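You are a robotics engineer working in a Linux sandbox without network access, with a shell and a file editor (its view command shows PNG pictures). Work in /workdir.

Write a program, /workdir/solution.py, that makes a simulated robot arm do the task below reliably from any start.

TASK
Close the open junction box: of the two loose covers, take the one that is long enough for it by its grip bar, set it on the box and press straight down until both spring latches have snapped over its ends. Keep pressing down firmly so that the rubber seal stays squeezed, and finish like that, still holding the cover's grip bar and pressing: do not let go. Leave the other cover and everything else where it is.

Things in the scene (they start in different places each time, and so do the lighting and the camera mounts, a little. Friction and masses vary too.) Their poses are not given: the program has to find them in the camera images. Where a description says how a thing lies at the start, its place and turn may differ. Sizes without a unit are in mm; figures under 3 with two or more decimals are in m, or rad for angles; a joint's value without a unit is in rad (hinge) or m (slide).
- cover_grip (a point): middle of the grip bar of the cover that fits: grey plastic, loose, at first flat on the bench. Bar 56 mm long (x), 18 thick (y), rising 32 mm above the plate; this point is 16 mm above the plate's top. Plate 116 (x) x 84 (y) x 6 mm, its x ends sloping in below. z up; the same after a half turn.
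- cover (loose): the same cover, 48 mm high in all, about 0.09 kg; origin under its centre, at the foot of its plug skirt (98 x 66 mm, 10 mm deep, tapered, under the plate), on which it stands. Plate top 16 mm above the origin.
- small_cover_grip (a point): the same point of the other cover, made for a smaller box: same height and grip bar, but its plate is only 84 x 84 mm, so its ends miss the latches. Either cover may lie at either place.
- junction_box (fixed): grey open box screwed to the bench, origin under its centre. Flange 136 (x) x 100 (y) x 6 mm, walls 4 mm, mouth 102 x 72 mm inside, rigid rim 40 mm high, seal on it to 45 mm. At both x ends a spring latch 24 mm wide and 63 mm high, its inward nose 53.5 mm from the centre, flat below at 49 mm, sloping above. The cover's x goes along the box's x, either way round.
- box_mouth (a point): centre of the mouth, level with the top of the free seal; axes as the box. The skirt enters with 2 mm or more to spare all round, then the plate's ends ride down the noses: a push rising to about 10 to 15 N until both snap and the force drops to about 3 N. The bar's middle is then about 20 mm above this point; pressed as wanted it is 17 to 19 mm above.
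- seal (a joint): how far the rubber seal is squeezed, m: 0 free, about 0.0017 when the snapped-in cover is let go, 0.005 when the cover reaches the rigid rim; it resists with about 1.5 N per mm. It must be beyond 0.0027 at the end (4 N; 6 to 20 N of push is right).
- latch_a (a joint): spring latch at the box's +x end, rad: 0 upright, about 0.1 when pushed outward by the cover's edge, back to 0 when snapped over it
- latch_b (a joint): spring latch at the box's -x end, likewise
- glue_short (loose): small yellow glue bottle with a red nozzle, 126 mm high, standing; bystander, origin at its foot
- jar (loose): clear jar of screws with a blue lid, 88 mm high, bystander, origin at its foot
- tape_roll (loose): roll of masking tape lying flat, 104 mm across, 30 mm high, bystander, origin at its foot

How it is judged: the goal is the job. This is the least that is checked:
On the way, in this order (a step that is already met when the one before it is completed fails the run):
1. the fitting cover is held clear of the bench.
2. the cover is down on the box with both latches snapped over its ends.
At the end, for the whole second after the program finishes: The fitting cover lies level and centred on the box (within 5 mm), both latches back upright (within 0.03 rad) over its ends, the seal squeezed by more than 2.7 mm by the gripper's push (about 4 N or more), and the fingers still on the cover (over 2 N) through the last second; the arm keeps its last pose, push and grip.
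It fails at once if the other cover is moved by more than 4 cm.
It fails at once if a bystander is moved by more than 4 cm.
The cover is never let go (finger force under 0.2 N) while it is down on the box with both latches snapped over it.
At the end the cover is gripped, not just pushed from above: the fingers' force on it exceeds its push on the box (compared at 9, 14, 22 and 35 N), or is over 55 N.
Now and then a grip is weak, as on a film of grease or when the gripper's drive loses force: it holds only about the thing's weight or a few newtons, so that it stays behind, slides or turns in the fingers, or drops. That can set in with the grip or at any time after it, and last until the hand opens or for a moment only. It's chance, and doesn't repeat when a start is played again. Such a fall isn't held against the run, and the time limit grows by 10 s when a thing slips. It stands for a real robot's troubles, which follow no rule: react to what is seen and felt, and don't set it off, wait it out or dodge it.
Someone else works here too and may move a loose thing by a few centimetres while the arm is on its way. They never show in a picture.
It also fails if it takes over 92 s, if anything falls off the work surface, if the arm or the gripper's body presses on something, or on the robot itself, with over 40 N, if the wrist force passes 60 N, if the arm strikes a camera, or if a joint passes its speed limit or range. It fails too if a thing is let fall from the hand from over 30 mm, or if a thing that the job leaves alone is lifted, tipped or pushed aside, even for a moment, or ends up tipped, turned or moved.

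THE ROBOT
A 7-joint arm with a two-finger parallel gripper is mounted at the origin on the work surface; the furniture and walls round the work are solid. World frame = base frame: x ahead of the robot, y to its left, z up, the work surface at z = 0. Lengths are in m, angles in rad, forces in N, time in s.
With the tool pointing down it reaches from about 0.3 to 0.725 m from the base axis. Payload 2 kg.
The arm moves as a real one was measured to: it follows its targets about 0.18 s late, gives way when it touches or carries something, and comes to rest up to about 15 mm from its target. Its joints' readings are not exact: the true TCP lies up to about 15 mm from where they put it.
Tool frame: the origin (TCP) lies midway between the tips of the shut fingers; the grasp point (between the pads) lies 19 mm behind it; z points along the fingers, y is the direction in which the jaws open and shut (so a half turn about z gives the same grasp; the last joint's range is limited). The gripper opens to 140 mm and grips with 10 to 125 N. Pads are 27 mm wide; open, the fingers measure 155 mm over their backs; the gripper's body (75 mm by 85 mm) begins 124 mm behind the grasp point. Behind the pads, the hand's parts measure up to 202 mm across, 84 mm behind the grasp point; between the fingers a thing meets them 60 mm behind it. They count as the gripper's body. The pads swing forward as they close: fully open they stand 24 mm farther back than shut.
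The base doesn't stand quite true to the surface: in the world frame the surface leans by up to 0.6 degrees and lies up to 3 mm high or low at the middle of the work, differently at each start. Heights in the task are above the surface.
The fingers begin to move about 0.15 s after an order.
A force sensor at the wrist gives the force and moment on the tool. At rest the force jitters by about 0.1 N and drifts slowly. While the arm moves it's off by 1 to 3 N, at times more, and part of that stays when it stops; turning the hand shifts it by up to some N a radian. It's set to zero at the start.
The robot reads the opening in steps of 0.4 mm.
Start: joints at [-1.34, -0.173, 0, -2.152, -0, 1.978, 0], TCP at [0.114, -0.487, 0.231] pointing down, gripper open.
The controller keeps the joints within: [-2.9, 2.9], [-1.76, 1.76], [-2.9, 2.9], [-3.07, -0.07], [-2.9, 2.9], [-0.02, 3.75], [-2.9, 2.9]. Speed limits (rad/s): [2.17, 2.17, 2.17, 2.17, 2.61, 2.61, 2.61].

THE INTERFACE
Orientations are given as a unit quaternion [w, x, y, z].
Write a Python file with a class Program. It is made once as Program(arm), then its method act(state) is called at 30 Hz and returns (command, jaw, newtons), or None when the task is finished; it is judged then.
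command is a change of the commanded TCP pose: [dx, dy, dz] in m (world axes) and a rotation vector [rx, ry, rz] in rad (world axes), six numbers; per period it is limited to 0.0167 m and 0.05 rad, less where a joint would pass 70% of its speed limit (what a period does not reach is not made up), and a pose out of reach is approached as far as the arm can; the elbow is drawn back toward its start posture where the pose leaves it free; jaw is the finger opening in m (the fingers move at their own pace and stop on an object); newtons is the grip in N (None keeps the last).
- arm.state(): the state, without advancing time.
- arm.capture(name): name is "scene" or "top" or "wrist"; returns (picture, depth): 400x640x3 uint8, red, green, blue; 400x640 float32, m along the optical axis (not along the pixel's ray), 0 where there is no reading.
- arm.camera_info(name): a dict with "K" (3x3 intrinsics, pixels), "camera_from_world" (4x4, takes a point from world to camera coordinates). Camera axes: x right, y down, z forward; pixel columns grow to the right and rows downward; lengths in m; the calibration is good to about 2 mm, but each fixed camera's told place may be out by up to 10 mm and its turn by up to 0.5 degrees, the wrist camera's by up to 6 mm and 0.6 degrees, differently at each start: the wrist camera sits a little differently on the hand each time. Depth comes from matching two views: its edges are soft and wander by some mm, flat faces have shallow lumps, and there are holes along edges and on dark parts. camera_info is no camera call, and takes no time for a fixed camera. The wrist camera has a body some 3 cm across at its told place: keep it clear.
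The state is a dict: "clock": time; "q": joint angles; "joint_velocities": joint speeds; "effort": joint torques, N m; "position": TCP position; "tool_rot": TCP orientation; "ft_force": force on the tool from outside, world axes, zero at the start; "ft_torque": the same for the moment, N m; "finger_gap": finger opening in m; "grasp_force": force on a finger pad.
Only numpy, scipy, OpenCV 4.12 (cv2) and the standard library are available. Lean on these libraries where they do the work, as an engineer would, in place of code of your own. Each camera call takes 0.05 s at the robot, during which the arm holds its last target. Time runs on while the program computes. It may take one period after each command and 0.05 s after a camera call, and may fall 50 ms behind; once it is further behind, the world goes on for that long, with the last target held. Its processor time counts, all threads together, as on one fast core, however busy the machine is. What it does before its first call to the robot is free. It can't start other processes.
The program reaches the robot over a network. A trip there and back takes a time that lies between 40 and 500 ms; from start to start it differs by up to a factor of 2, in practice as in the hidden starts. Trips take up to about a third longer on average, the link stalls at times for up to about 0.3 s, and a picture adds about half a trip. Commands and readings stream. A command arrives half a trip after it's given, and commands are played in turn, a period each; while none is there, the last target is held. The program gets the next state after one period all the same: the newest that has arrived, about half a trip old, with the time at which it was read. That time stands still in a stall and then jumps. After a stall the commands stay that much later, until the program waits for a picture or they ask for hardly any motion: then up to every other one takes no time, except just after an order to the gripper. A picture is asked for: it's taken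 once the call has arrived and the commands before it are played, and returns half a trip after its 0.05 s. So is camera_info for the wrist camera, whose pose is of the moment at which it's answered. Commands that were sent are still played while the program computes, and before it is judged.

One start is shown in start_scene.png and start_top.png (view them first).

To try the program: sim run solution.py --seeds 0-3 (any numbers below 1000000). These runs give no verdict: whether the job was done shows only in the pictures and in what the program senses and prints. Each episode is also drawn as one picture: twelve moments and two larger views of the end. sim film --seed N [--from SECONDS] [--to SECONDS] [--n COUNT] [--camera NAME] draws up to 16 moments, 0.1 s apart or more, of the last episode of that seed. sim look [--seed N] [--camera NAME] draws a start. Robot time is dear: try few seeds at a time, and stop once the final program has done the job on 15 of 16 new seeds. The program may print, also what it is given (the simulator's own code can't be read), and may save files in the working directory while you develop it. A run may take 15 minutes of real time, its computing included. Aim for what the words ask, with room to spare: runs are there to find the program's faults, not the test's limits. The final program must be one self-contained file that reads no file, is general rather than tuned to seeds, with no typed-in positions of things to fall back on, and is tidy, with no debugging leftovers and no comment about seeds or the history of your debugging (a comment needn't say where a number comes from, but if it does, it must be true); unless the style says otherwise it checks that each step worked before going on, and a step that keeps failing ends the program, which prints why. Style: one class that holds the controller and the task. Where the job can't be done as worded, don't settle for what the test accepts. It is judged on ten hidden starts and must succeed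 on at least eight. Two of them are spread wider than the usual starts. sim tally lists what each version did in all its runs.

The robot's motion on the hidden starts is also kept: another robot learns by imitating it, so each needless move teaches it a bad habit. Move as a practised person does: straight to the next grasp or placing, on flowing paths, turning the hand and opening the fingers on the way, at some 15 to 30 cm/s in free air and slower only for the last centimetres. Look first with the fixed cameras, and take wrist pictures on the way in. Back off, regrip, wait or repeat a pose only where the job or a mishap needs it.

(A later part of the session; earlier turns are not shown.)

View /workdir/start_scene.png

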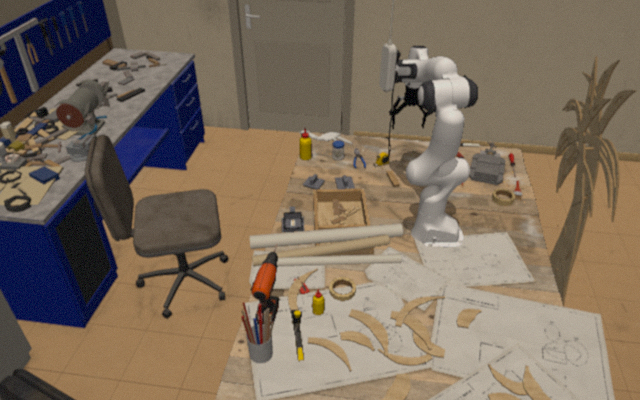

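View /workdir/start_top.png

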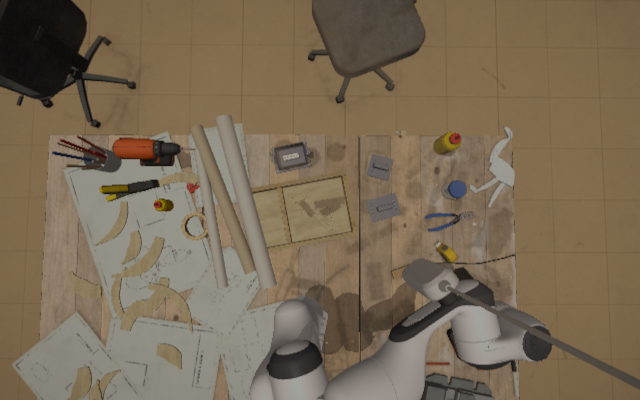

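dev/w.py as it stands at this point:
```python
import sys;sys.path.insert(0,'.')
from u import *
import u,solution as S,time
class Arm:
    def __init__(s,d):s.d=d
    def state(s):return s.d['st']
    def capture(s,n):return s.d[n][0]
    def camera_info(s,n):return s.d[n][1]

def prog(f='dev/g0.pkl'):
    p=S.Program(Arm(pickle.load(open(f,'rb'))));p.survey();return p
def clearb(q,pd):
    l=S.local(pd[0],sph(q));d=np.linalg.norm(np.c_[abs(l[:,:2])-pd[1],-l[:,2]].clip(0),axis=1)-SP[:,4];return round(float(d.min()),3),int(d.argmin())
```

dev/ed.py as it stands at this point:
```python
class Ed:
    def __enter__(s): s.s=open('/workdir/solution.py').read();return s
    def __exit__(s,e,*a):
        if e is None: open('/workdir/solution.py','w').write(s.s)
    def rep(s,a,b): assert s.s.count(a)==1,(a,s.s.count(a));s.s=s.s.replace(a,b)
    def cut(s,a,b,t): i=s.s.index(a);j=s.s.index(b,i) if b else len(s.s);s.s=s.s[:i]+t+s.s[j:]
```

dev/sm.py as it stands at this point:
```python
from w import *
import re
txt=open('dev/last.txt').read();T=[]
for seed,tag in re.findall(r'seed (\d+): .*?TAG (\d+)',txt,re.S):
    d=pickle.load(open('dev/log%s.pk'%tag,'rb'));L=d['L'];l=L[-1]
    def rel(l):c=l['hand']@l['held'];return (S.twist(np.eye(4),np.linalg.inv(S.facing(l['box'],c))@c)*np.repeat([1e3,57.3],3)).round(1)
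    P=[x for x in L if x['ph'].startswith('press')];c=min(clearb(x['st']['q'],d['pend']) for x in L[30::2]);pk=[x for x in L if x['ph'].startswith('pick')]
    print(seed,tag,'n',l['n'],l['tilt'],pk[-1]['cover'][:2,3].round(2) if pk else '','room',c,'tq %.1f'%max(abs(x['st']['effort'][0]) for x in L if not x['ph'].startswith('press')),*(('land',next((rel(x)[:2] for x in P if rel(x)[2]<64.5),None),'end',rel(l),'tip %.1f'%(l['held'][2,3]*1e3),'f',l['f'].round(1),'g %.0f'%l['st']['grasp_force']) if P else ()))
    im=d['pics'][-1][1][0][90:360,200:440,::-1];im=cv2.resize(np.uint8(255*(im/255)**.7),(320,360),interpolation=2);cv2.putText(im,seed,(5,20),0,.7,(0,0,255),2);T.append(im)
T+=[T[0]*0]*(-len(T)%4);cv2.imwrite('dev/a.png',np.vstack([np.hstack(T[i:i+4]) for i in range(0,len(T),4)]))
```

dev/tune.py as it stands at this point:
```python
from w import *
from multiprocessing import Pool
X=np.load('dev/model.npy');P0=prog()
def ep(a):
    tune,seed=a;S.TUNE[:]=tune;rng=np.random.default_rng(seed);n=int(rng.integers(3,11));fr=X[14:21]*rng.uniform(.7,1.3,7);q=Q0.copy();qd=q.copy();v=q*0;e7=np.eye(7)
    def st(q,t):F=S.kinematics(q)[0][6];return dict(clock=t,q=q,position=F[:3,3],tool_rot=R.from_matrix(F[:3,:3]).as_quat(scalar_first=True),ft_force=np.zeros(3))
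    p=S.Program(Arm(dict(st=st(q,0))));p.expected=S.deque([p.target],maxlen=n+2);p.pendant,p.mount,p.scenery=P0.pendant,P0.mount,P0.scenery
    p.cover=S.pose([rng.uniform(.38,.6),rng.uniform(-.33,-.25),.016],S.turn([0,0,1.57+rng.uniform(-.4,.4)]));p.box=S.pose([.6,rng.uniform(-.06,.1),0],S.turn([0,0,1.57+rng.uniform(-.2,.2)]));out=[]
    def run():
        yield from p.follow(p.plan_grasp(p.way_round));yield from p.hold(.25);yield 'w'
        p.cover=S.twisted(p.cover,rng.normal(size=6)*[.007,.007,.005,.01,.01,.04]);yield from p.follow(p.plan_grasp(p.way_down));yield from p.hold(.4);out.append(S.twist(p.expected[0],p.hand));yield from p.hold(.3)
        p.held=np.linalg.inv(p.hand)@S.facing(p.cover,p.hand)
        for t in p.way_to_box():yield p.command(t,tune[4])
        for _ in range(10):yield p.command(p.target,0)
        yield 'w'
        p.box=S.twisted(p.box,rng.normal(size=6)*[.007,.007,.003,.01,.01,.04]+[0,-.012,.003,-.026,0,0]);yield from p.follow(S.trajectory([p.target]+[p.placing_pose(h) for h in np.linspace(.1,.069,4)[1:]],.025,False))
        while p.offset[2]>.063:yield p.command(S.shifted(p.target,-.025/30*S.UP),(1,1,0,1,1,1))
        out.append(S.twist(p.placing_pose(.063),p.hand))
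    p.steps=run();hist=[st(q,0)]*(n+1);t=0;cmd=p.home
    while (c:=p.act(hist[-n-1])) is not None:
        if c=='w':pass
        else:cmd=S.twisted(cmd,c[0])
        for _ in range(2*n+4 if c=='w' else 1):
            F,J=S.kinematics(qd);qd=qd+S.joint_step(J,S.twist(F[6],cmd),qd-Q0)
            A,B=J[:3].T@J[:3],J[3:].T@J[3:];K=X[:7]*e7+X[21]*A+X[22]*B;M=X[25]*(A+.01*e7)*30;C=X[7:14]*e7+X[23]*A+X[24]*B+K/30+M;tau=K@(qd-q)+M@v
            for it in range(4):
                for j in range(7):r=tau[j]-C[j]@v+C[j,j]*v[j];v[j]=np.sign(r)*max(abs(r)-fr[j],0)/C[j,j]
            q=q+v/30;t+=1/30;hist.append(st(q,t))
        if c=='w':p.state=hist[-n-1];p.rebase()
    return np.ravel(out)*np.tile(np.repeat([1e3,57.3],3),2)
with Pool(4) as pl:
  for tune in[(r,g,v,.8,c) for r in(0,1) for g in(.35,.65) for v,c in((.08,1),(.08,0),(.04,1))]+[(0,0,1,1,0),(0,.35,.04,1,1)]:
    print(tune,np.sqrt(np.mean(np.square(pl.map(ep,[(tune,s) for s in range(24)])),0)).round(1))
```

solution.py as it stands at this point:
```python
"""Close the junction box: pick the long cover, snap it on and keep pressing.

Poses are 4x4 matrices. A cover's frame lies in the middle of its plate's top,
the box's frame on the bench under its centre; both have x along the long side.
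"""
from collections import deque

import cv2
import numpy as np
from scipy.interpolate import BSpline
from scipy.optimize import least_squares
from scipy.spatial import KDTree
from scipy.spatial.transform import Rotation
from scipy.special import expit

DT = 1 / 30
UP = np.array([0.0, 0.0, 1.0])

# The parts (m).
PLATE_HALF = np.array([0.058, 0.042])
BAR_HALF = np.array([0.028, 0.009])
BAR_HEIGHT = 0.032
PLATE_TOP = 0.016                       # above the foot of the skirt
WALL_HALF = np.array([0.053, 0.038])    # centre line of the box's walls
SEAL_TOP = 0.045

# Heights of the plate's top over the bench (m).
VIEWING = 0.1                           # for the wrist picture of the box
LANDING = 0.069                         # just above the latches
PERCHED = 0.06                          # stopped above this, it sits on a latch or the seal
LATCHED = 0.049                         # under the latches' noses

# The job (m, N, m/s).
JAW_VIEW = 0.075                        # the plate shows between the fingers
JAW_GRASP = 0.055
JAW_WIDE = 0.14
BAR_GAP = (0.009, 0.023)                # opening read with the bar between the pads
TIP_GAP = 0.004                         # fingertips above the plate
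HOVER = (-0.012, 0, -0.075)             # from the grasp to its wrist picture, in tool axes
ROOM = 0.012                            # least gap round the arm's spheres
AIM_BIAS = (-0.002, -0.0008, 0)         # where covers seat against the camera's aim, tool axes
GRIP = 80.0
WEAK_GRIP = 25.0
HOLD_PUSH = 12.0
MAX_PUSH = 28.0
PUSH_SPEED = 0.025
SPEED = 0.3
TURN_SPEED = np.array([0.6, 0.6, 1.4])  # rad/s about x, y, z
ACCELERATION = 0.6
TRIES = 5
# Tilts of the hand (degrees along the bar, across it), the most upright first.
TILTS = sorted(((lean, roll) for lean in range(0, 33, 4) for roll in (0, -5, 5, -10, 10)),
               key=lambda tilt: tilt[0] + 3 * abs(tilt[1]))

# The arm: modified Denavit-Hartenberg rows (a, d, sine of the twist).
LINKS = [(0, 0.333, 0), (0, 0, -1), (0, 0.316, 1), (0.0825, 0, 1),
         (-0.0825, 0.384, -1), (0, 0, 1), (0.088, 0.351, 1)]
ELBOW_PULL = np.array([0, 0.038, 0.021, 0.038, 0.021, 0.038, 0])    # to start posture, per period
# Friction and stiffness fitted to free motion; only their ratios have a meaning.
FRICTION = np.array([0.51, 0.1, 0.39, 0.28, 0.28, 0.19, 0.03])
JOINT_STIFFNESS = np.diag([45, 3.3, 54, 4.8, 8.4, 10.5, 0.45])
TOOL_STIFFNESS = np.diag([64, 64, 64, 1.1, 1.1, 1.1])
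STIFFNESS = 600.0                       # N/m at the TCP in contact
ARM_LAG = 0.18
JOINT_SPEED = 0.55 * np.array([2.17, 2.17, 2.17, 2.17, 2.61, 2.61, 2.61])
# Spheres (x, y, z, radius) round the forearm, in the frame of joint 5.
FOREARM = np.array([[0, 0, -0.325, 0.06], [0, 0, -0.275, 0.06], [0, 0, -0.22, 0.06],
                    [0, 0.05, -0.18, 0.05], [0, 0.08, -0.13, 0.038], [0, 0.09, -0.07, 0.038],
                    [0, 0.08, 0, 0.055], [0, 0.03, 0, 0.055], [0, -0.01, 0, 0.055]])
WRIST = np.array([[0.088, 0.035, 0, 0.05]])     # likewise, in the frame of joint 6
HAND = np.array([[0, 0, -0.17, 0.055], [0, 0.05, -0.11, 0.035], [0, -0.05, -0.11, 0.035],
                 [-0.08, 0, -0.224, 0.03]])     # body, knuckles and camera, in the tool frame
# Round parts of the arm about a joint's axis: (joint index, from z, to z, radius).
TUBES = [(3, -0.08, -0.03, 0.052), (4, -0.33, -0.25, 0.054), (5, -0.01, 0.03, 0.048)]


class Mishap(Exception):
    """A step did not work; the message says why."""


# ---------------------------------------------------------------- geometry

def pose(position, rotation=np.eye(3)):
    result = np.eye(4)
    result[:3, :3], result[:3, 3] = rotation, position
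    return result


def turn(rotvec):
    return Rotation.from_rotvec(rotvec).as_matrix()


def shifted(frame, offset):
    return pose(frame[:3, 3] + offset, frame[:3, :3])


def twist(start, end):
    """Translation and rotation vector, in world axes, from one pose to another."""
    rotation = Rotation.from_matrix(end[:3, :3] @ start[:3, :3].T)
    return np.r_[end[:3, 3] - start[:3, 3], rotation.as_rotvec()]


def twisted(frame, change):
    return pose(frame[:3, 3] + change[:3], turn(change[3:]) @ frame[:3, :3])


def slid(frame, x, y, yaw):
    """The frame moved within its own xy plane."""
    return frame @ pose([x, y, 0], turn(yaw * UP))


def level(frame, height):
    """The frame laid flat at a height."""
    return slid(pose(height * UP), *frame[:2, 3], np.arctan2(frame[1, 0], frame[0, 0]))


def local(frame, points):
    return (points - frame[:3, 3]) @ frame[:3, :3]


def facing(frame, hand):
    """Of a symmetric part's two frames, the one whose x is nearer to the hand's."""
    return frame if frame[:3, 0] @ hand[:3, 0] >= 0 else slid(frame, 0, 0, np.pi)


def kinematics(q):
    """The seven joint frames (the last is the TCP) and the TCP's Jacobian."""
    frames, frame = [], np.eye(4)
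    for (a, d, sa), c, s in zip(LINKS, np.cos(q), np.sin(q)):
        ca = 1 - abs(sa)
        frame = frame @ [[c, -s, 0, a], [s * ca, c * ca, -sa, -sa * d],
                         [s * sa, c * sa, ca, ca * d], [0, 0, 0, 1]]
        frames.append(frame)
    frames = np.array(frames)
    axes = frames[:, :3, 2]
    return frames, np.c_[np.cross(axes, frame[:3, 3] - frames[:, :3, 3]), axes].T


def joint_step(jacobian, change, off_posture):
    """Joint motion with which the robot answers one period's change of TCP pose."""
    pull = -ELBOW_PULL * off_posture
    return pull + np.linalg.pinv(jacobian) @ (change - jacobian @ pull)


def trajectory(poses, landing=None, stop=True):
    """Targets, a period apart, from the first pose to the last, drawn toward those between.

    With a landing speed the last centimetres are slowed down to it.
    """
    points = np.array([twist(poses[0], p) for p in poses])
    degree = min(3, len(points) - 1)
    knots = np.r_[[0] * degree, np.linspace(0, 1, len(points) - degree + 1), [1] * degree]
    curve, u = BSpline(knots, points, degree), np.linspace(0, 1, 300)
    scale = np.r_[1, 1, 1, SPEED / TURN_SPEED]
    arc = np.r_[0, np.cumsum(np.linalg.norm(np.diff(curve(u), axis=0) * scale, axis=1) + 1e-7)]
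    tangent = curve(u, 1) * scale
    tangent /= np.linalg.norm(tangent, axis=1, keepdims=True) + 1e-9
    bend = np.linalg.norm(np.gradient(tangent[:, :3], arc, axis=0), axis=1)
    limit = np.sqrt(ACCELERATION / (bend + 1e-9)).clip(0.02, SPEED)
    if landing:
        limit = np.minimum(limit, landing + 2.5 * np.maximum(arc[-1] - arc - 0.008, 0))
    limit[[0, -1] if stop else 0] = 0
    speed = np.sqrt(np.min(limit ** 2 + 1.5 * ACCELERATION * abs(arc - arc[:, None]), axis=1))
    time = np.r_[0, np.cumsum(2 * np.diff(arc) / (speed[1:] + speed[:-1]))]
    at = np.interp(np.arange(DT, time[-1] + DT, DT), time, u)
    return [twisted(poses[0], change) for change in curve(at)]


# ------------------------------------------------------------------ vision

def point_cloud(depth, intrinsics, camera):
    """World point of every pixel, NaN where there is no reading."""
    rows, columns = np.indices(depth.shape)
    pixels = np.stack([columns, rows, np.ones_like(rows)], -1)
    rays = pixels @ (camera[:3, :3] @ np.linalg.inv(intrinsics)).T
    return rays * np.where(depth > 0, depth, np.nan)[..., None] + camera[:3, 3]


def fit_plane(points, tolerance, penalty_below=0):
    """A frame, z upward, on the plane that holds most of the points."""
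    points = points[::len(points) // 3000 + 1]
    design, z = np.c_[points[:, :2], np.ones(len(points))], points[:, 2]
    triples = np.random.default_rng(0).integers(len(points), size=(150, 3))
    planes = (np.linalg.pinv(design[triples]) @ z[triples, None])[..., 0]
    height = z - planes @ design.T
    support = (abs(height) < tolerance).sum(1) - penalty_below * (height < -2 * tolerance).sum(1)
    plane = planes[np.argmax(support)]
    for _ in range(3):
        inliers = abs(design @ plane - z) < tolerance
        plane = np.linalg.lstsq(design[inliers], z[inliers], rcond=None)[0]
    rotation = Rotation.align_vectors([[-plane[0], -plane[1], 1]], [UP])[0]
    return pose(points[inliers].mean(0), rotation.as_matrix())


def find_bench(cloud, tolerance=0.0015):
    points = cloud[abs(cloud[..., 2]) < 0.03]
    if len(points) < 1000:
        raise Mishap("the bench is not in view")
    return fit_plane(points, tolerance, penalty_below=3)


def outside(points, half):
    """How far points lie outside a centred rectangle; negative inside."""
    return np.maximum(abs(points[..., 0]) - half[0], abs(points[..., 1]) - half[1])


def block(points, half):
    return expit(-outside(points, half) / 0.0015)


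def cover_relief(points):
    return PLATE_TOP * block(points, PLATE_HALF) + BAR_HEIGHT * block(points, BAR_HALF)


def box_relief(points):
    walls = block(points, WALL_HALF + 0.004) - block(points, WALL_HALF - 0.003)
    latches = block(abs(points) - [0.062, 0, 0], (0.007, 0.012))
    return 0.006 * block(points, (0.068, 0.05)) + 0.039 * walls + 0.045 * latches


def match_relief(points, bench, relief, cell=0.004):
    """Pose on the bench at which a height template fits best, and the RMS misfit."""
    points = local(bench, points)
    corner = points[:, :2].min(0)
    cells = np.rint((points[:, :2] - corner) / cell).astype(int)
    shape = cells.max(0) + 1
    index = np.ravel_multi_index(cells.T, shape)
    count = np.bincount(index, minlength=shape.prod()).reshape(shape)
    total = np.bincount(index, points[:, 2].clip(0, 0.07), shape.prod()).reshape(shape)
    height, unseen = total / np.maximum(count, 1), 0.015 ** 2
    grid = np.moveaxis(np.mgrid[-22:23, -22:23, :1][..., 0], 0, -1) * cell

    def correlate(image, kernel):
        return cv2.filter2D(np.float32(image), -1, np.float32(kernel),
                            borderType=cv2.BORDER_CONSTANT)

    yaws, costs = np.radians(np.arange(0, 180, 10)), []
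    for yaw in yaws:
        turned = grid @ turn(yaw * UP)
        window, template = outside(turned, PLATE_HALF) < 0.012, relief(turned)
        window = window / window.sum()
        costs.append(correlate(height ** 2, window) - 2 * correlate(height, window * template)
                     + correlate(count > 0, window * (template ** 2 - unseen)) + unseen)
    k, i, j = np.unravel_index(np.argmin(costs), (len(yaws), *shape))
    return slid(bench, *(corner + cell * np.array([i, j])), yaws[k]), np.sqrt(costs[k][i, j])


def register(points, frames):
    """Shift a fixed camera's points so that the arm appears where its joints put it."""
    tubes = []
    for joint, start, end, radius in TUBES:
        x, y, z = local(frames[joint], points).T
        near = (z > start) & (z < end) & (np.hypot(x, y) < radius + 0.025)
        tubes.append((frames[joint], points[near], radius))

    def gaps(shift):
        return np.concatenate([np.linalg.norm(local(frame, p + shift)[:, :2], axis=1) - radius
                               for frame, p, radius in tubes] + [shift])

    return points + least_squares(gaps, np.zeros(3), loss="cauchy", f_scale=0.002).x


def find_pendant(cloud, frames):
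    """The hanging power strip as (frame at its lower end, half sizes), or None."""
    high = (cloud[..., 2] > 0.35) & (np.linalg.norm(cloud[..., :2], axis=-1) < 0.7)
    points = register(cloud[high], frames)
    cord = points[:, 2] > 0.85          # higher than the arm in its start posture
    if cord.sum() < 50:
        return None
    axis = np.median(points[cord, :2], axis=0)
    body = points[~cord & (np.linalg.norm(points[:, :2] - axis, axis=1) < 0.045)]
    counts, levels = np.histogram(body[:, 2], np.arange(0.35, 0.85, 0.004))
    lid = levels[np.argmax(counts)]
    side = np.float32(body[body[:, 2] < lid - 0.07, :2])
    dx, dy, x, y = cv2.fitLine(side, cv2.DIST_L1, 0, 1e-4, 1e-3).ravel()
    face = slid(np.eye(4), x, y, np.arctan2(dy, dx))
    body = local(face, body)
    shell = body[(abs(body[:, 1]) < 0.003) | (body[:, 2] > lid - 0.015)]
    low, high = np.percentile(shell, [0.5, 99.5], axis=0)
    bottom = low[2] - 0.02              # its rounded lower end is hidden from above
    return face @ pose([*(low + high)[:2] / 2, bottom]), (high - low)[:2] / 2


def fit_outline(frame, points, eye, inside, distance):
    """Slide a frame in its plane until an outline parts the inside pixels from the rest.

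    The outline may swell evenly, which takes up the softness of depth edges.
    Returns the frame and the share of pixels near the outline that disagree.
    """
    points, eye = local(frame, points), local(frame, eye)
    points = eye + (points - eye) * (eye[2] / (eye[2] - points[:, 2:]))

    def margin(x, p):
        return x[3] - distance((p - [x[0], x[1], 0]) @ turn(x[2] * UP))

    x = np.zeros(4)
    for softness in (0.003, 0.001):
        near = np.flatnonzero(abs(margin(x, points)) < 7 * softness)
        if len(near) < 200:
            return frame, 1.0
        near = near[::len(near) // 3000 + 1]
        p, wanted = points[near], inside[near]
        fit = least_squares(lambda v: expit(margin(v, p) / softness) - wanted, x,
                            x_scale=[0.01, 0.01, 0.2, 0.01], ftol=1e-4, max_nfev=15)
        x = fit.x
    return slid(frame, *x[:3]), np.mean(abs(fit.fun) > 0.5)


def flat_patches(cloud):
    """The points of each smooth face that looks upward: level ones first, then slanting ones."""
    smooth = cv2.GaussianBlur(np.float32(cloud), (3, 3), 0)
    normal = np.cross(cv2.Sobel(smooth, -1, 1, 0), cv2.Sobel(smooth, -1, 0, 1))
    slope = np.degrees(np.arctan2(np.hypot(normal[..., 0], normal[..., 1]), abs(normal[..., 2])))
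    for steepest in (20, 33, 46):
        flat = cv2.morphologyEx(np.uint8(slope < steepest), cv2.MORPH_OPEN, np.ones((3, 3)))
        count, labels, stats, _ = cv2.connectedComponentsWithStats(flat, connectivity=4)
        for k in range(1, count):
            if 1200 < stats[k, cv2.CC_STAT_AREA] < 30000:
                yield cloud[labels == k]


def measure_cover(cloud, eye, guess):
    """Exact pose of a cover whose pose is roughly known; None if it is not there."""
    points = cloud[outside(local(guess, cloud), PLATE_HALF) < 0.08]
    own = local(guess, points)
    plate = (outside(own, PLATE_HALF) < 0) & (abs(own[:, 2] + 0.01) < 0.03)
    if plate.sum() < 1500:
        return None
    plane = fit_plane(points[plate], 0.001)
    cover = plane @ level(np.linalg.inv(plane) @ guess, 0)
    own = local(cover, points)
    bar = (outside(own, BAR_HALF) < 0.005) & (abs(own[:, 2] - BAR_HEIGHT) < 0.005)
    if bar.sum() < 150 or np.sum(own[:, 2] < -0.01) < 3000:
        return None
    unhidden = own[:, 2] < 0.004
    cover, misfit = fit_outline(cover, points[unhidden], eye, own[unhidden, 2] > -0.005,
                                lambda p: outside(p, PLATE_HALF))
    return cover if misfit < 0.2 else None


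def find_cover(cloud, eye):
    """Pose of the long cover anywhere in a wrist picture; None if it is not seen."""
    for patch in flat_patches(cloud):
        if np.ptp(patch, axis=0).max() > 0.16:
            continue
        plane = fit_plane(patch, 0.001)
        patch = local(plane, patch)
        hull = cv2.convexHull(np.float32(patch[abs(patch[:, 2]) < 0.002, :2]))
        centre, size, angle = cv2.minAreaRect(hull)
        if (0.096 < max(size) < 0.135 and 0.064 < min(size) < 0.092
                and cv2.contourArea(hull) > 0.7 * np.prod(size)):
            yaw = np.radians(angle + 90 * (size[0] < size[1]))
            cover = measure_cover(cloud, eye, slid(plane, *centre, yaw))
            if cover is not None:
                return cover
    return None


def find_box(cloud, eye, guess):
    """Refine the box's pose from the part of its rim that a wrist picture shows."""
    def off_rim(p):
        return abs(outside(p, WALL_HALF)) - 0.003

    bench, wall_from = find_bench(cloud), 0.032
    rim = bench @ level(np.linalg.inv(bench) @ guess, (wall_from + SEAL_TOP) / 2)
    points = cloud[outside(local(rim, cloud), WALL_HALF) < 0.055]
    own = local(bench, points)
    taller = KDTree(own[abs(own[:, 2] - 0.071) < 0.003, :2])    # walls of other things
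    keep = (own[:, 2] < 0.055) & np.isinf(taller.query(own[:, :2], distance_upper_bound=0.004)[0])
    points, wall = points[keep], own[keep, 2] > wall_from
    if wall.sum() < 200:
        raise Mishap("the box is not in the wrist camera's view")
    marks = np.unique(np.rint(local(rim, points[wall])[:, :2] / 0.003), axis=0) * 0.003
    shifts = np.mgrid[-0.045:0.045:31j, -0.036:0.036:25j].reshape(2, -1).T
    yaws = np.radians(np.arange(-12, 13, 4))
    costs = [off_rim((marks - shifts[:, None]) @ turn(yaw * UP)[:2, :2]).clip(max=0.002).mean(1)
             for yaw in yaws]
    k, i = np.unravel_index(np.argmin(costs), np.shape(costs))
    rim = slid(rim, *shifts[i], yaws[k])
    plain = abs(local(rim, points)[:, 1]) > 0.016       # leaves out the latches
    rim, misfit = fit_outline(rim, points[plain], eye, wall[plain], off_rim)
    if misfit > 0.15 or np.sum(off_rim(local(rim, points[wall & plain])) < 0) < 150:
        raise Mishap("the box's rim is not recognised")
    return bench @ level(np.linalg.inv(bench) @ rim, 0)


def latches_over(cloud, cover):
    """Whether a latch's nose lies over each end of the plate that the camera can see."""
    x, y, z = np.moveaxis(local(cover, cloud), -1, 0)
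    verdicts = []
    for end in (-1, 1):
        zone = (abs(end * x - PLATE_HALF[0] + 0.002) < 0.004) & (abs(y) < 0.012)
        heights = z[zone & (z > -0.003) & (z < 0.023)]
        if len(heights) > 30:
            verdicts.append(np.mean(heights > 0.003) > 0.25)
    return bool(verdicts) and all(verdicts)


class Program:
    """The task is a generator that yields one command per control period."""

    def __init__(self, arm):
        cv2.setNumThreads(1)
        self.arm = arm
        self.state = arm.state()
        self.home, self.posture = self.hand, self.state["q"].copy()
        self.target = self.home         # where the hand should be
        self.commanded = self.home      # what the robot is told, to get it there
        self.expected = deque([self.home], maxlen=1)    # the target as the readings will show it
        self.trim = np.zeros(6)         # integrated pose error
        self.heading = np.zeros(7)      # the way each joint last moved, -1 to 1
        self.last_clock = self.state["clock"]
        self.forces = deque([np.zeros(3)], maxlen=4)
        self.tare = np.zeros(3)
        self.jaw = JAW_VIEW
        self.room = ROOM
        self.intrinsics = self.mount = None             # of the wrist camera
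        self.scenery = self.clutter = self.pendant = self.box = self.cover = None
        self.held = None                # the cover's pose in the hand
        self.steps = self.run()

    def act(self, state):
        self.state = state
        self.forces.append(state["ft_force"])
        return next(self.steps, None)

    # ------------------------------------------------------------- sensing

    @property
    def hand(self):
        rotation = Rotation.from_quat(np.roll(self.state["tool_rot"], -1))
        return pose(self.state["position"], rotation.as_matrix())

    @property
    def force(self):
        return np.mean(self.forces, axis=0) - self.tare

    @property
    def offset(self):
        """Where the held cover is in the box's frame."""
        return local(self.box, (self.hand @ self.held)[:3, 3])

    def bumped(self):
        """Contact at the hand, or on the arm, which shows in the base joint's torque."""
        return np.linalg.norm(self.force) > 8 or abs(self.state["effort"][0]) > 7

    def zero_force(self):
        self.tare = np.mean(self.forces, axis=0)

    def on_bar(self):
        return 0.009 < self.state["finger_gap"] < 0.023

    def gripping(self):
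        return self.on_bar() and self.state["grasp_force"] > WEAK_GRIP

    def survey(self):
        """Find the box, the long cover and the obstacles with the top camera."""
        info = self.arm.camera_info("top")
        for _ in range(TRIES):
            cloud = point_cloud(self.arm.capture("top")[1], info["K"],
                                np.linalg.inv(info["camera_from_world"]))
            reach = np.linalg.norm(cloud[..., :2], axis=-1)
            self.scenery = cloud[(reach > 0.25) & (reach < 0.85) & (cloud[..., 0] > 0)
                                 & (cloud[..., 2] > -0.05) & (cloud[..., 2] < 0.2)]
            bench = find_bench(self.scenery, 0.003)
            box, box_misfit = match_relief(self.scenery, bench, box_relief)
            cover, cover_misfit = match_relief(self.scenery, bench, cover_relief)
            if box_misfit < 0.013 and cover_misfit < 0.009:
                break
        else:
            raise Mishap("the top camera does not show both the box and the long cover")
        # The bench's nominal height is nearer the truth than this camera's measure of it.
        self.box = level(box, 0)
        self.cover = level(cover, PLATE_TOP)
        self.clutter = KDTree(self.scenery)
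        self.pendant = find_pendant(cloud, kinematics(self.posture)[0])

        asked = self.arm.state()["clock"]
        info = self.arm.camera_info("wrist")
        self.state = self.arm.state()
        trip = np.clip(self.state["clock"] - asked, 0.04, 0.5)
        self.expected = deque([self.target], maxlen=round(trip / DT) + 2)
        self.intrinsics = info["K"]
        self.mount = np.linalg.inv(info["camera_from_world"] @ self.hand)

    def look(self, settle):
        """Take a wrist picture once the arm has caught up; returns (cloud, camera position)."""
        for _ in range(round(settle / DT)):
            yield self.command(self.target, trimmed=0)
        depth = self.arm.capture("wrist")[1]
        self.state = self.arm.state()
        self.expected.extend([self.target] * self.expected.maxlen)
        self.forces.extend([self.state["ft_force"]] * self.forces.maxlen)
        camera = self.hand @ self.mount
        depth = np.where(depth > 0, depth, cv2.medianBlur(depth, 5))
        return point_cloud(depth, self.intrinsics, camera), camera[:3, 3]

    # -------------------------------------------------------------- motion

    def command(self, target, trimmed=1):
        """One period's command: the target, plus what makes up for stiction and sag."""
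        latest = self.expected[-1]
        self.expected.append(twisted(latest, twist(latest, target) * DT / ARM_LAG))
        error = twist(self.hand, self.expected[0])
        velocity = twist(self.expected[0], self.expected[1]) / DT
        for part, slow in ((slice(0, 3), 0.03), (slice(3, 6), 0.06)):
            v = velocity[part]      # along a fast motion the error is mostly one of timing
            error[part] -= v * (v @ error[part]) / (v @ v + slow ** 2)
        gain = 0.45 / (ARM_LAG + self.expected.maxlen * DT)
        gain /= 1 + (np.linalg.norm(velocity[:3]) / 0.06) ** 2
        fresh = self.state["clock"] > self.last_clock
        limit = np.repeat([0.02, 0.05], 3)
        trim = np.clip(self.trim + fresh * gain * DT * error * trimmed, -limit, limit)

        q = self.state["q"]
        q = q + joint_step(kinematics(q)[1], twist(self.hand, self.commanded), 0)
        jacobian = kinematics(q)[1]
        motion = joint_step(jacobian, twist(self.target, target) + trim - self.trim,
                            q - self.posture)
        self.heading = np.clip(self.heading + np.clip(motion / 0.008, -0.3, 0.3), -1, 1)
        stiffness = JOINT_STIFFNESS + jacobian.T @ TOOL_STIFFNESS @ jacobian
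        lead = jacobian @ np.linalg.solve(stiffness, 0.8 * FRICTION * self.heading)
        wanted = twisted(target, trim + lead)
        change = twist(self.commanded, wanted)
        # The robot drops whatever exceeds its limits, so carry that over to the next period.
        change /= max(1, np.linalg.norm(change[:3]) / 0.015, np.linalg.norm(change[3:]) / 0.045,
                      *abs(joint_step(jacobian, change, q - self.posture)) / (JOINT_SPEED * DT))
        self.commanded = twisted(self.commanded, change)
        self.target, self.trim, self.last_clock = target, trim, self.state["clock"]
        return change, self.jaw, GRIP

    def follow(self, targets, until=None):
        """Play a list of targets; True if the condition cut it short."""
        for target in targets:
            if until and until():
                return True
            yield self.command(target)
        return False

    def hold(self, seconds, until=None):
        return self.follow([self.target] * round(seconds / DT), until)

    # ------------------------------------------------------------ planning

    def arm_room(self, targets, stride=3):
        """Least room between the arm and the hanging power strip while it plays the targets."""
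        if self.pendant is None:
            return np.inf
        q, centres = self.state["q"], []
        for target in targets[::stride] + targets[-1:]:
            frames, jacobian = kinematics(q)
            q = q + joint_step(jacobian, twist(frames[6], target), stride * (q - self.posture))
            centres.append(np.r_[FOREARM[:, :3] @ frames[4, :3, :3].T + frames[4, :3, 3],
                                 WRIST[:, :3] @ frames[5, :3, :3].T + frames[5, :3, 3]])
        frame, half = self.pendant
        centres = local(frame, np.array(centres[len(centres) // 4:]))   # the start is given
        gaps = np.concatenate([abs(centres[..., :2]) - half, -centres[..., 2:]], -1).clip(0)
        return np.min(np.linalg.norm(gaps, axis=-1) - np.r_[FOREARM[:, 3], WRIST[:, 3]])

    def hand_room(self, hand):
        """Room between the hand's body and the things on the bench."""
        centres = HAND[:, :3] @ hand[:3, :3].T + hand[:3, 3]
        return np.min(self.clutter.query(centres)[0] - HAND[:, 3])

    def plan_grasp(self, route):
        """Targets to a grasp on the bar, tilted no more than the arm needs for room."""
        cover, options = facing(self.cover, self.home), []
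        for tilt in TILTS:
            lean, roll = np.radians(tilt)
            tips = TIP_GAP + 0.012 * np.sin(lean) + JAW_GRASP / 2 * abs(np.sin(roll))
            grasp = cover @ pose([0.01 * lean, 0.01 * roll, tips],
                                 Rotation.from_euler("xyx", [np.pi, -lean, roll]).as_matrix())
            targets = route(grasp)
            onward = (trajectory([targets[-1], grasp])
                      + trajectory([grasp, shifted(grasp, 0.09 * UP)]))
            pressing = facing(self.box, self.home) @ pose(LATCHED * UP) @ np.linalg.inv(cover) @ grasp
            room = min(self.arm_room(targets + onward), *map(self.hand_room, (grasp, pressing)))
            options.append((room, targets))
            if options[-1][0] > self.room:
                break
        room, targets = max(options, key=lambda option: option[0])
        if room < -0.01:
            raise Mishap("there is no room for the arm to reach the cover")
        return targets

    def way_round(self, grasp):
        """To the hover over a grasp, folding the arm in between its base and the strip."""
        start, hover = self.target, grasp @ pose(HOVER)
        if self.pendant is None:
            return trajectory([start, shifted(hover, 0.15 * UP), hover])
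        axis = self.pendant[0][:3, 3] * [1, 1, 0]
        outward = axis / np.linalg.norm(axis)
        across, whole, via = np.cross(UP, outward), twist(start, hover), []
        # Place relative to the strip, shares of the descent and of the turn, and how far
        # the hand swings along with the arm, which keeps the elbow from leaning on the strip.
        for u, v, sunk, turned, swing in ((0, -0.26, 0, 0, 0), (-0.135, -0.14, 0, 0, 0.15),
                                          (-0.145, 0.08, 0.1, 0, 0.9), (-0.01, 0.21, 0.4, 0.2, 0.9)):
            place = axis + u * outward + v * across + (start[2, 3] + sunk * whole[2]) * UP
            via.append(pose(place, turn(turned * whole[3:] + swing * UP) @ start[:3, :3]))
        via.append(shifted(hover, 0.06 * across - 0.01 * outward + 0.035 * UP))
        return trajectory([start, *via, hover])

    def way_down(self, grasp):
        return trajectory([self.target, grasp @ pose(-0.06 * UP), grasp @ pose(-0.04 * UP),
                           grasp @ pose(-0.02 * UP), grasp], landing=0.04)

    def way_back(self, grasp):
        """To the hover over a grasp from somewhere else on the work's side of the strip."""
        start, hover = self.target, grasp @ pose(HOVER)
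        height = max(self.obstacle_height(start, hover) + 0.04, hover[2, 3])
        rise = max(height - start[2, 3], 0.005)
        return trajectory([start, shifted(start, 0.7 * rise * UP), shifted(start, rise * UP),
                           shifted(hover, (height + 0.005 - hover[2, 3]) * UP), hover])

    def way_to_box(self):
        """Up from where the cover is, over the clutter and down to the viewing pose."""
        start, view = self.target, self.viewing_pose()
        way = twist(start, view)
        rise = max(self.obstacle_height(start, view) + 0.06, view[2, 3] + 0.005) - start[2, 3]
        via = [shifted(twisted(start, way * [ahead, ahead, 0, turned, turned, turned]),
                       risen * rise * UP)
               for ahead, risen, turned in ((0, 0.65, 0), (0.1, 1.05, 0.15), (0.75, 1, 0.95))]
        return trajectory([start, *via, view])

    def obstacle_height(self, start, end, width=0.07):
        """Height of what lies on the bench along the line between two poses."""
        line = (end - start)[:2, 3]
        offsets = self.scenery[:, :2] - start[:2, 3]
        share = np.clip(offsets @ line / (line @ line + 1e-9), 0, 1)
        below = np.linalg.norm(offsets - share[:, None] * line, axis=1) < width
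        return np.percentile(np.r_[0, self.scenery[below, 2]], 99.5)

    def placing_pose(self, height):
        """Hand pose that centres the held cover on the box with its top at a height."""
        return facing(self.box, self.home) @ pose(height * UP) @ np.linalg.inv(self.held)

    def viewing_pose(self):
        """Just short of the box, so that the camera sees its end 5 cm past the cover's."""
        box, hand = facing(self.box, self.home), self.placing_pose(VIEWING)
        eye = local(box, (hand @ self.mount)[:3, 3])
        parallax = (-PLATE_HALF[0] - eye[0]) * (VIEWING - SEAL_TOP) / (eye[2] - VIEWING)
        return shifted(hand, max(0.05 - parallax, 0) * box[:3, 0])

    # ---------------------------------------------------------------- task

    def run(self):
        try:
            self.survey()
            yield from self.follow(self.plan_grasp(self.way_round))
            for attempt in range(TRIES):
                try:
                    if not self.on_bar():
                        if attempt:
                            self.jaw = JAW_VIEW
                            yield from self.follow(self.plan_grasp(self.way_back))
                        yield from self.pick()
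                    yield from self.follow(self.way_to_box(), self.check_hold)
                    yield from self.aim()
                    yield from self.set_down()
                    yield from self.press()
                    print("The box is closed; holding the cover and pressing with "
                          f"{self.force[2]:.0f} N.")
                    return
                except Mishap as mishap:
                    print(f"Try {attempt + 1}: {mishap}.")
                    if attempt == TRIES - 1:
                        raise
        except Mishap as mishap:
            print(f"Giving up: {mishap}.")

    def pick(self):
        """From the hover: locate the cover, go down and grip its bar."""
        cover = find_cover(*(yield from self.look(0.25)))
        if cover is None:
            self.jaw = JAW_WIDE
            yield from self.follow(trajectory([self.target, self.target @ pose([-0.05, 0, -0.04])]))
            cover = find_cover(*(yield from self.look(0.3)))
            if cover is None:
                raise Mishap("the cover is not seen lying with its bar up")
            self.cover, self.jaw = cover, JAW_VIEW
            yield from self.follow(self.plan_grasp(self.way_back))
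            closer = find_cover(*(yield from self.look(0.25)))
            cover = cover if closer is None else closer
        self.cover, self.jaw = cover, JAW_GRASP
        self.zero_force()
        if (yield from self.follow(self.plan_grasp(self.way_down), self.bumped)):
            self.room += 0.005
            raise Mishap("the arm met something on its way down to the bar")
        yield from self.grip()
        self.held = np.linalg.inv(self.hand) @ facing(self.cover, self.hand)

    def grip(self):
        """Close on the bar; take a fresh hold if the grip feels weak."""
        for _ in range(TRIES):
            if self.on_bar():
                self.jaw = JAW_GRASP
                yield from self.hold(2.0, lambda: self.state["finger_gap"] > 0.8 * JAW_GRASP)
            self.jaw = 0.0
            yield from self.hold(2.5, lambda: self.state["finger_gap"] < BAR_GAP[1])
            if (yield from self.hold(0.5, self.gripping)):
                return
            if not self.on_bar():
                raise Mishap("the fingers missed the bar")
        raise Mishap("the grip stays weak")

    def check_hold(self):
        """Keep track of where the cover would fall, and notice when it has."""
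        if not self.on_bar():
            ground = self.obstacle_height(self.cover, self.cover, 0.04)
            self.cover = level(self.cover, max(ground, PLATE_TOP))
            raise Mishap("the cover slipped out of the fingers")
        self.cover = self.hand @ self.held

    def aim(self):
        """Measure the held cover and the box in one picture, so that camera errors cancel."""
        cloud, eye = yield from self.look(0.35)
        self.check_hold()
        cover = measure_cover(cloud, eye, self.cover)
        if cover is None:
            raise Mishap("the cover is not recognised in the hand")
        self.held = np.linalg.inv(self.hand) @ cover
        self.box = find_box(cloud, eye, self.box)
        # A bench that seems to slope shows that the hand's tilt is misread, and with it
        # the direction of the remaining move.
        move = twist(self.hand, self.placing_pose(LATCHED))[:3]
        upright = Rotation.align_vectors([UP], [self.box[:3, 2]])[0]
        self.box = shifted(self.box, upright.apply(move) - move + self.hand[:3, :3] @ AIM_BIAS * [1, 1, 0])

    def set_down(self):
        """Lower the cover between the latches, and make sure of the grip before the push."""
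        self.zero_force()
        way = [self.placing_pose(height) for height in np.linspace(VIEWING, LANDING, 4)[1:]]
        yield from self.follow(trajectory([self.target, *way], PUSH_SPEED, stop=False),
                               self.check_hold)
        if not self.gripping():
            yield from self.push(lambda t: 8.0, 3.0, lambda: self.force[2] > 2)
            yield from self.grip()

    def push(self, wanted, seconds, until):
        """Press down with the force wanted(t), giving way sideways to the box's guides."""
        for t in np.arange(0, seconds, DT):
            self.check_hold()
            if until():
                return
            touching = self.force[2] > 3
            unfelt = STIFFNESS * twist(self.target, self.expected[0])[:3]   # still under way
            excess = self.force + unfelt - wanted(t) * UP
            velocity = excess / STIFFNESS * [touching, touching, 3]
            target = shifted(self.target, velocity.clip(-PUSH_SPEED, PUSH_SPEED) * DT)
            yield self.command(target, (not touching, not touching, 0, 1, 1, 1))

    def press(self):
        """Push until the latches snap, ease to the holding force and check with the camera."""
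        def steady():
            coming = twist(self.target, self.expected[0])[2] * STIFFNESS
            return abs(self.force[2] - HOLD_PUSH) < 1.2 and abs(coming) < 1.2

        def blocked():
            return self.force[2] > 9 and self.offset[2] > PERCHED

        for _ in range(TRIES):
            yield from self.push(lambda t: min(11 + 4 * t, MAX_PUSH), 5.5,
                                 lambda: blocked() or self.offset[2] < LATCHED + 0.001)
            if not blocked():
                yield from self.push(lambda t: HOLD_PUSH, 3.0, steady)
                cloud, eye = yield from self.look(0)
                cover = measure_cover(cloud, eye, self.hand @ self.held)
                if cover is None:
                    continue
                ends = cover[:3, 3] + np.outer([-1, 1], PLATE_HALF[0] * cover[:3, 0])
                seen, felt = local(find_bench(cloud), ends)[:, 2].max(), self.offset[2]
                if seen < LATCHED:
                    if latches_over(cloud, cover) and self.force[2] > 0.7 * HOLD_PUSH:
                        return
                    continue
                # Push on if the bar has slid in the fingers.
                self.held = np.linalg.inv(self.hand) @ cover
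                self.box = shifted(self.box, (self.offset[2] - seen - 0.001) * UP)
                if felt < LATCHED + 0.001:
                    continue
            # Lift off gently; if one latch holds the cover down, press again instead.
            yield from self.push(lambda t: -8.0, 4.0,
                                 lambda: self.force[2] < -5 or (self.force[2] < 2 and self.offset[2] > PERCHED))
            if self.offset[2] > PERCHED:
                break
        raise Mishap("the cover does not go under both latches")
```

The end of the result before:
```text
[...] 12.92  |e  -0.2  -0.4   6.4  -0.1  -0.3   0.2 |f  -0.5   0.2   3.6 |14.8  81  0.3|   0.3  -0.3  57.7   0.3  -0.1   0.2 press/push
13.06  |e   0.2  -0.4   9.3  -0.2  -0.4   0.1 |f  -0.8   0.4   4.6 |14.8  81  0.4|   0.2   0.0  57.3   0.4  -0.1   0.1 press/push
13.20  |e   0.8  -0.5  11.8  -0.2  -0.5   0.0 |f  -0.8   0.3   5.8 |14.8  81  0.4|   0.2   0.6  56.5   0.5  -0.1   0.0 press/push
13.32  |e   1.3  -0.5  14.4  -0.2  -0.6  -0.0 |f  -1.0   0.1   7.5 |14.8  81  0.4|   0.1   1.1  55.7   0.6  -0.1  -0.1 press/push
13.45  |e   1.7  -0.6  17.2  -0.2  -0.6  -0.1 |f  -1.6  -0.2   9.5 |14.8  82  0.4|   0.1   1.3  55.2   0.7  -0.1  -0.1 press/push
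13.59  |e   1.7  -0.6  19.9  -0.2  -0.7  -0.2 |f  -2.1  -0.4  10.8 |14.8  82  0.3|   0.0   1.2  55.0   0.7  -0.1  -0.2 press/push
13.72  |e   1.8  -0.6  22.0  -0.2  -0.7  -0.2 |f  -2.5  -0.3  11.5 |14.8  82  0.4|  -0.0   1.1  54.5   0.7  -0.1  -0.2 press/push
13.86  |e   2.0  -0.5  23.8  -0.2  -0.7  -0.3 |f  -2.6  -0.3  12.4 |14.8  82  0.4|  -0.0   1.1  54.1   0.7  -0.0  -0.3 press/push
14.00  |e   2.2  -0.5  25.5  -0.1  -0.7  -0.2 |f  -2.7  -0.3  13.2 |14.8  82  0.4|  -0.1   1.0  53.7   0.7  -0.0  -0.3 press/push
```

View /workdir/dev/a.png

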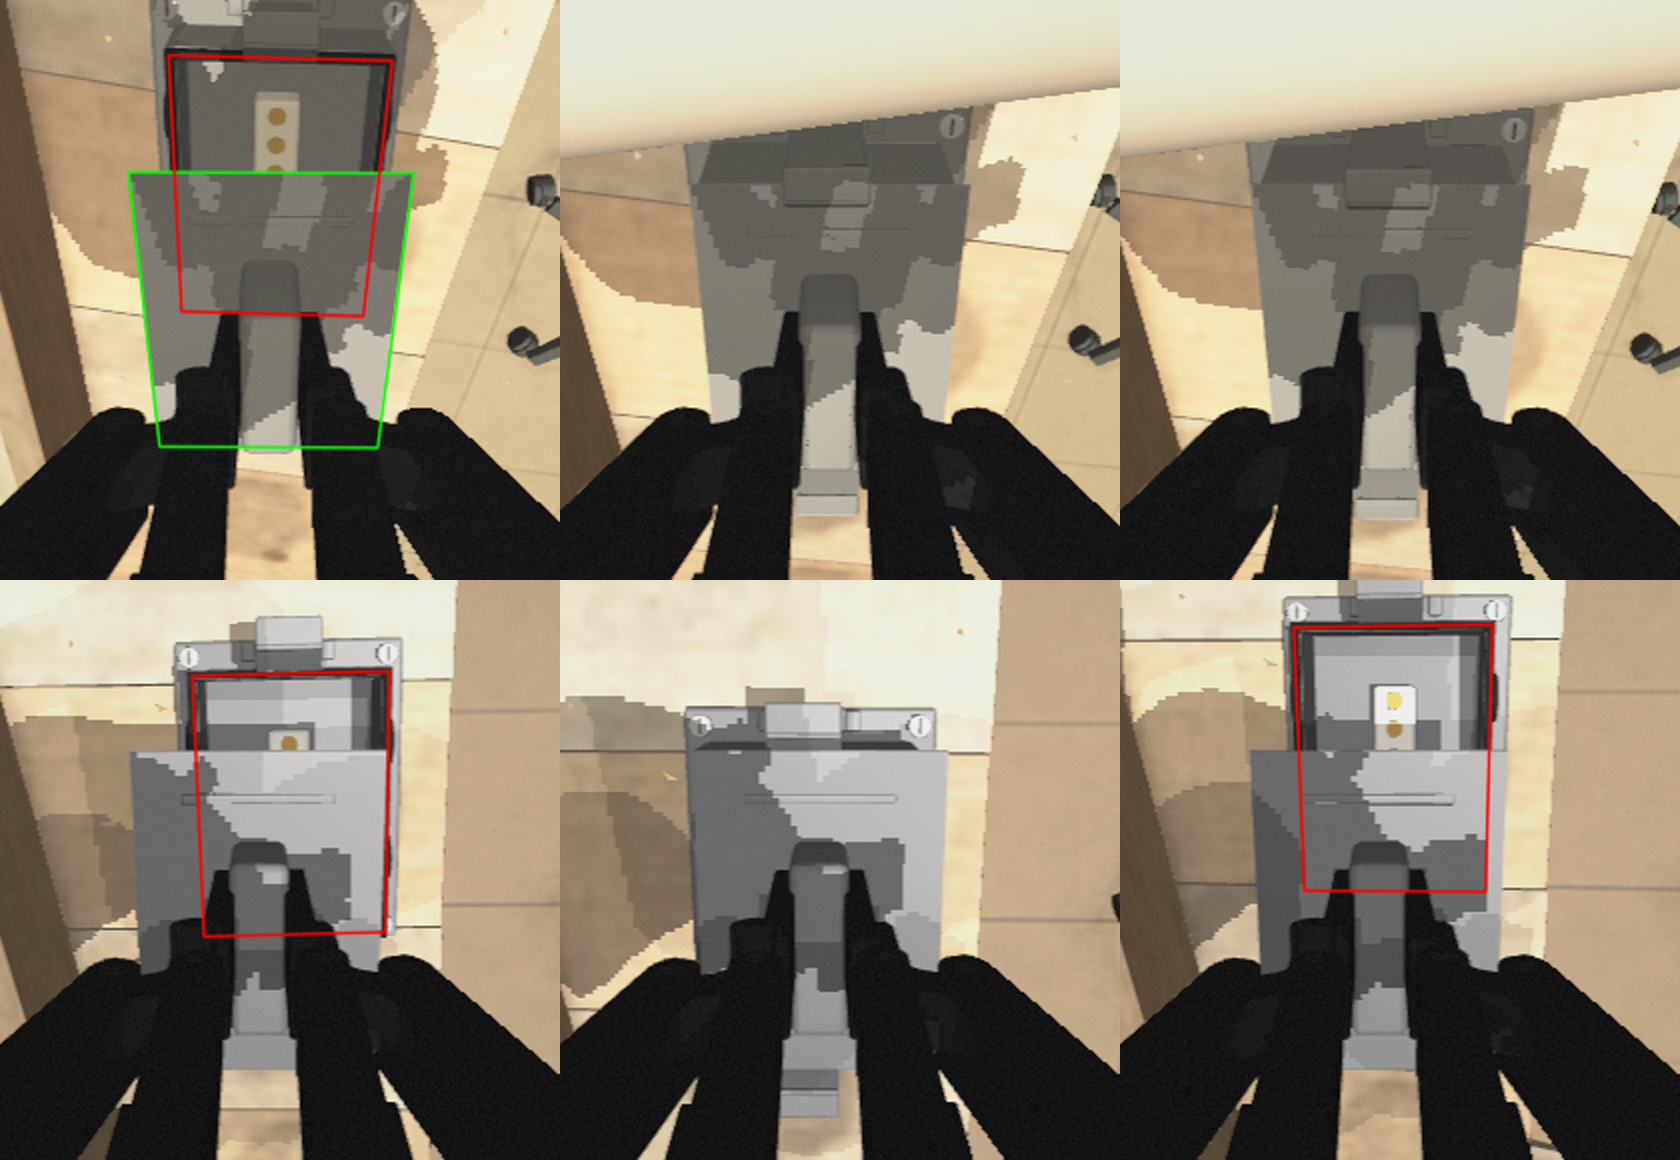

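```bash
cd /workdir; cat > dev/land.py <<'E'
from w import *
import re
A=[]
for tag in re.findall(r'TAG (\d+)',open('dev/last.txt').read()):
    L=pickle.load(open('dev/log%s.pk'%tag,'rb'))['L'];i=next(i for i,l in enumerate(L) if l['ph'].startswith('set_down'));L=L[i:];B=S.facing(L[0]['box'],L[0]['hand'])
    O=np.array([S.local(B,(l['hand']@l['held'])[:3,3]) for l in L])*1e3;k=[0]+[np.argmax(O[:,2]<h) for h in(85,80,75,70,66,63,61)];A.append(O[k,:2].T.ravel())
    print(tag,O[k,0].round(1),O[k,1].round(1),'trim',(L[0]['trim'][:2]*1e3).round(1),(L[k[-1]]['trim'][:2]*1e3).round(1),k[-1])
print(np.mean(A,0).round(1),np.std(A,0).round(1),sep='\n')
E
python3 dev/land.py; cd dev; python3 - <<'E'
from ed import *
with Ed() as e:
    e.rep("ARM_LAG = 0.18\n","ARM_LAG = 0.18\nTUNE = [0.6, 0.45, 0.06, 0.8, 0]\n");e.rep("gain = 0.45","gain = TUNE[1]");e.rep("/ 0.06) **","/ TUNE[2]) **");e.rep("0.8 * FRICTION","TUNE[3] * FRICTION")
    e.rep("stop=True):","stop=True, acceleration=ACCELERATION):");e.rep("np.sqrt(ACCELERATION","np.sqrt(acceleration");e.rep("1.5 * ACCELERATION","1.5 * acceleration")
s=open('tune.py').read().replace("p.command(t,tune[4])","p.command(t)").replace(".025,False)",".025,False,tune[0])").replace("p.rebase()","p.expected.extend([p.target]*20)").replace("p.pendant,p.mount,p.scenery=","p.clutter=P0.clutter;p.pendant,p.mount,p.scenery=").replace(".063",".0615")
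s=s[:s.index("  for tune in")]+'''  for tune in[(a,g,v,f) for a in(.6,.2) for g,v in((.25,.06),(.45,.06),(.45,.025),(.8,.025)) for f in(.8,1)]:
    print(tune,np.sqrt(np.mean(np.square(pl.map(ep,[(tune,s) for s in range(24)])),0)).round(1))
'''
open('tune.py','w').write(s)
E
cd ..; OMP_NUM_THREADS=1 python3 dev/tune.py
```

```text
50506 [28.3  3.2  0.3  2.3  3.5  2.3  1.3  0.7] [-1.2 -2.4 -3.6 -2.3 -0.1  0.8  1.5  1.8] trim [ 3.  -3.1] [2.2 0.8] 61
10048 [38.5  1.6 -3.4 -2.5  0.3  1.5  1.9  2.1] [13.5  5.4  2.1 -0.5 -2.8 -3.6 -3.5 -3.4] trim [ 1.4 -3.4] [ 2.6 -3.1] 60
33813 [1.7 2.3 2.5 2.5 1.5 0.3 0.1 1.1] [-9.5  0.6  1.   0.4  0.1  0.3  0.7  0.8] trim [ 3.7 -4. ] [ 2.1 -0.4] 56
63781 [10.7 10.7  0.4  0.9  1.   0.3 -0.1 -0.3] [-9.4 -9.4 -0.1 -0.7 -0.1  0.7  1.2  1.5] trim [ 3.  -2.7] [ 1.6 -0.5] 58
88564 [9.3 1.9 2.  2.5 2.8 2.8 2.8 2.4] [-12.2  -2.7  -1.8  -2.3  -2.4  -1.8  -1.4  -0.9] trim [ 4.3 -7.3] [ 7.7 -6.6] 56
47306 [25.8  5.2  1.4  3.2  3.6  2.6  1.7  1.2] [ 1.1 -3.6 -4.8 -2.7 -0.5  0.4  0.9  1. ] trim [ 1.4 -2.9] [3.  0.4] 56
35207 [30.6  0.8 -2.  -0.2  2.1  2.9  2.8  1.6] [ 5.3 -2.6 -2.2 -0.7 -1.1 -1.6 -1.5 -1. ] trim [ 1.6 -2.7] [ 2.7 -0.8] 59
35541 [52.2  9.8 -1.1 -0.8  0.9  1.9  2.3  2. ] [-1.8  0.4 -1.1 -2.9 -3.3 -3.  -2.6 -2.2] trim [ 1.9 -3.2] [ 3.  -2.2] 63
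11801 [34.  -0.7 -2.9 -0.9  1.1  2.2  2.7  2.3] [ 3.5 -0.1  0.1 -0.5 -1.4 -1.4 -1.4 -0.8] trim [ 2.2 -3.1] [ 3.5 -1.8] 58
99547 [31.4  1.7 -0.7 -0.2  2.4  3.1  2.6  2.4] [-9.1 -5.2 -4.9 -3.9 -1.5  0.2  1.   1.3] trim [ 1.8 -2.5] [ 3.1 -0.4] 63
00250 [48.6  3.4  0.2 -0.1  0.6  1.4  1.7  1.7] [ 3.4 -2.2 -2.6 -2.9 -2.5 -2.  -1.6 -1.5] trim [ 2.9 -3.5] [ 3.9 -2.4] 61
48776 [32.8  1.5 -2.  -2.  -0.5  0.8  1.1  0.9] [-15.3  -4.4  -3.5  -2.3  -0.2   1.5   2.3   2.3] trim [ 3.  -1.5] [ 4.1 -0.9] 61
[28.7  3.4 -0.4  0.4  1.6  1.8  1.7  1.5 -2.7 -2.2 -1.8 -1.8 -1.3 -0.8 -0.4 -0.1]
[14.5  3.3  1.8  1.8  1.2  0.9  1.   0.8  8.2  3.5  2.1  1.3  1.1  1.6  1.8  1.7]
(0.6, 0.25, 0.06, 0.8) [1.8 1.4 1.  0.3 0.2 0.4 1.4 0.7 0.6 0.3 0.1 0.2]
(0.6, 0.25, 0.06, 1) [1.8 1.3 1.1 0.2 0.2 0.3 1.6 0.5 0.5 0.2 0.1 0.3]
(0.6, 0.45, 0.06, 0.8) [1.6 1.3 1.2 0.2 0.2 0.4 1.2 0.6 0.5 0.2 0.1 0.2]
(0.6, 0.45, 0.06, 1) [1.7 1.2 1.1 0.2 0.2 0.3 1.5 0.4 0.5 0.1 0.1 0.2]
(0.6, 0.45, 0.025, 0.8) [1.6 1.3 1.1 0.2 0.2 0.4 1.5 0.7 0.4 0.3 0.1 0.2]
(0.6, 0.45, 0.025, 1) [1.6 1.2 1.1 0.2 0.1 0.3 1.6 0.5 0.5 0.2 0.1 0.3]
(0.6, 0.8, 0.025, 0.8) [1.4 1.1 1.5 0.2 0.2 0.5 1.3 0.7 0.6 0.2 0.2 0.1]
(0.6, 0.8, 0.025, 1) [1.5 1.1 1.4 0.1 0.2 0.4 1.4 0.5 0.4 0.2 0.1 0.1]
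(0.2, 0.25, 0.06, 0.8) [1.8 1.4 1.  0.3 0.2 0.4 1.3 0.7 0.5 0.3 0.1 0.2]
(0.2, 0.25, 0.06, 1) [1.8 1.3 1.1 0.2 0.2 0.3 1.6 0.5 0.5 0.2 0.1 0.2]
(0.2, 0.45, 0.06, 0.8) [1.6 1.3 1.2 0.2 0.2 0.4 1.2 0.7 0.4 0.2 0.2 0.1]
(0.2, 0.45, 0.06, 1) [1.7 1.2 1.1 0.2 0.2 0.3 1.5 0.5 0.4 0.1 0.1 0.1]
(0.2, 0.45, 0.025, 0.8) [1.6 1.3 1.1 0.2 0.2 0.4 1.4 0.7 0.5 0.3 0.1 0.2]
(0.2, 0.45, 0.025, 1) [1.6 1.2 1.1 0.2 0.1 0.3 1.6 0.5 0.4 0.2 0.1 0.2]
(0.2, 0.8, 0.025, 0.8) [1.4 1.1 1.5 0.2 0.2 0.5 1.2 0.7 0.5 0.2 0.2 0.1]
(0.2, 0.8, 0.025, 1) [1.5 1.1 1.4 0.1 0.2 0.4 1.5 0.5 0.5 0.2 0.1 0.2]
```

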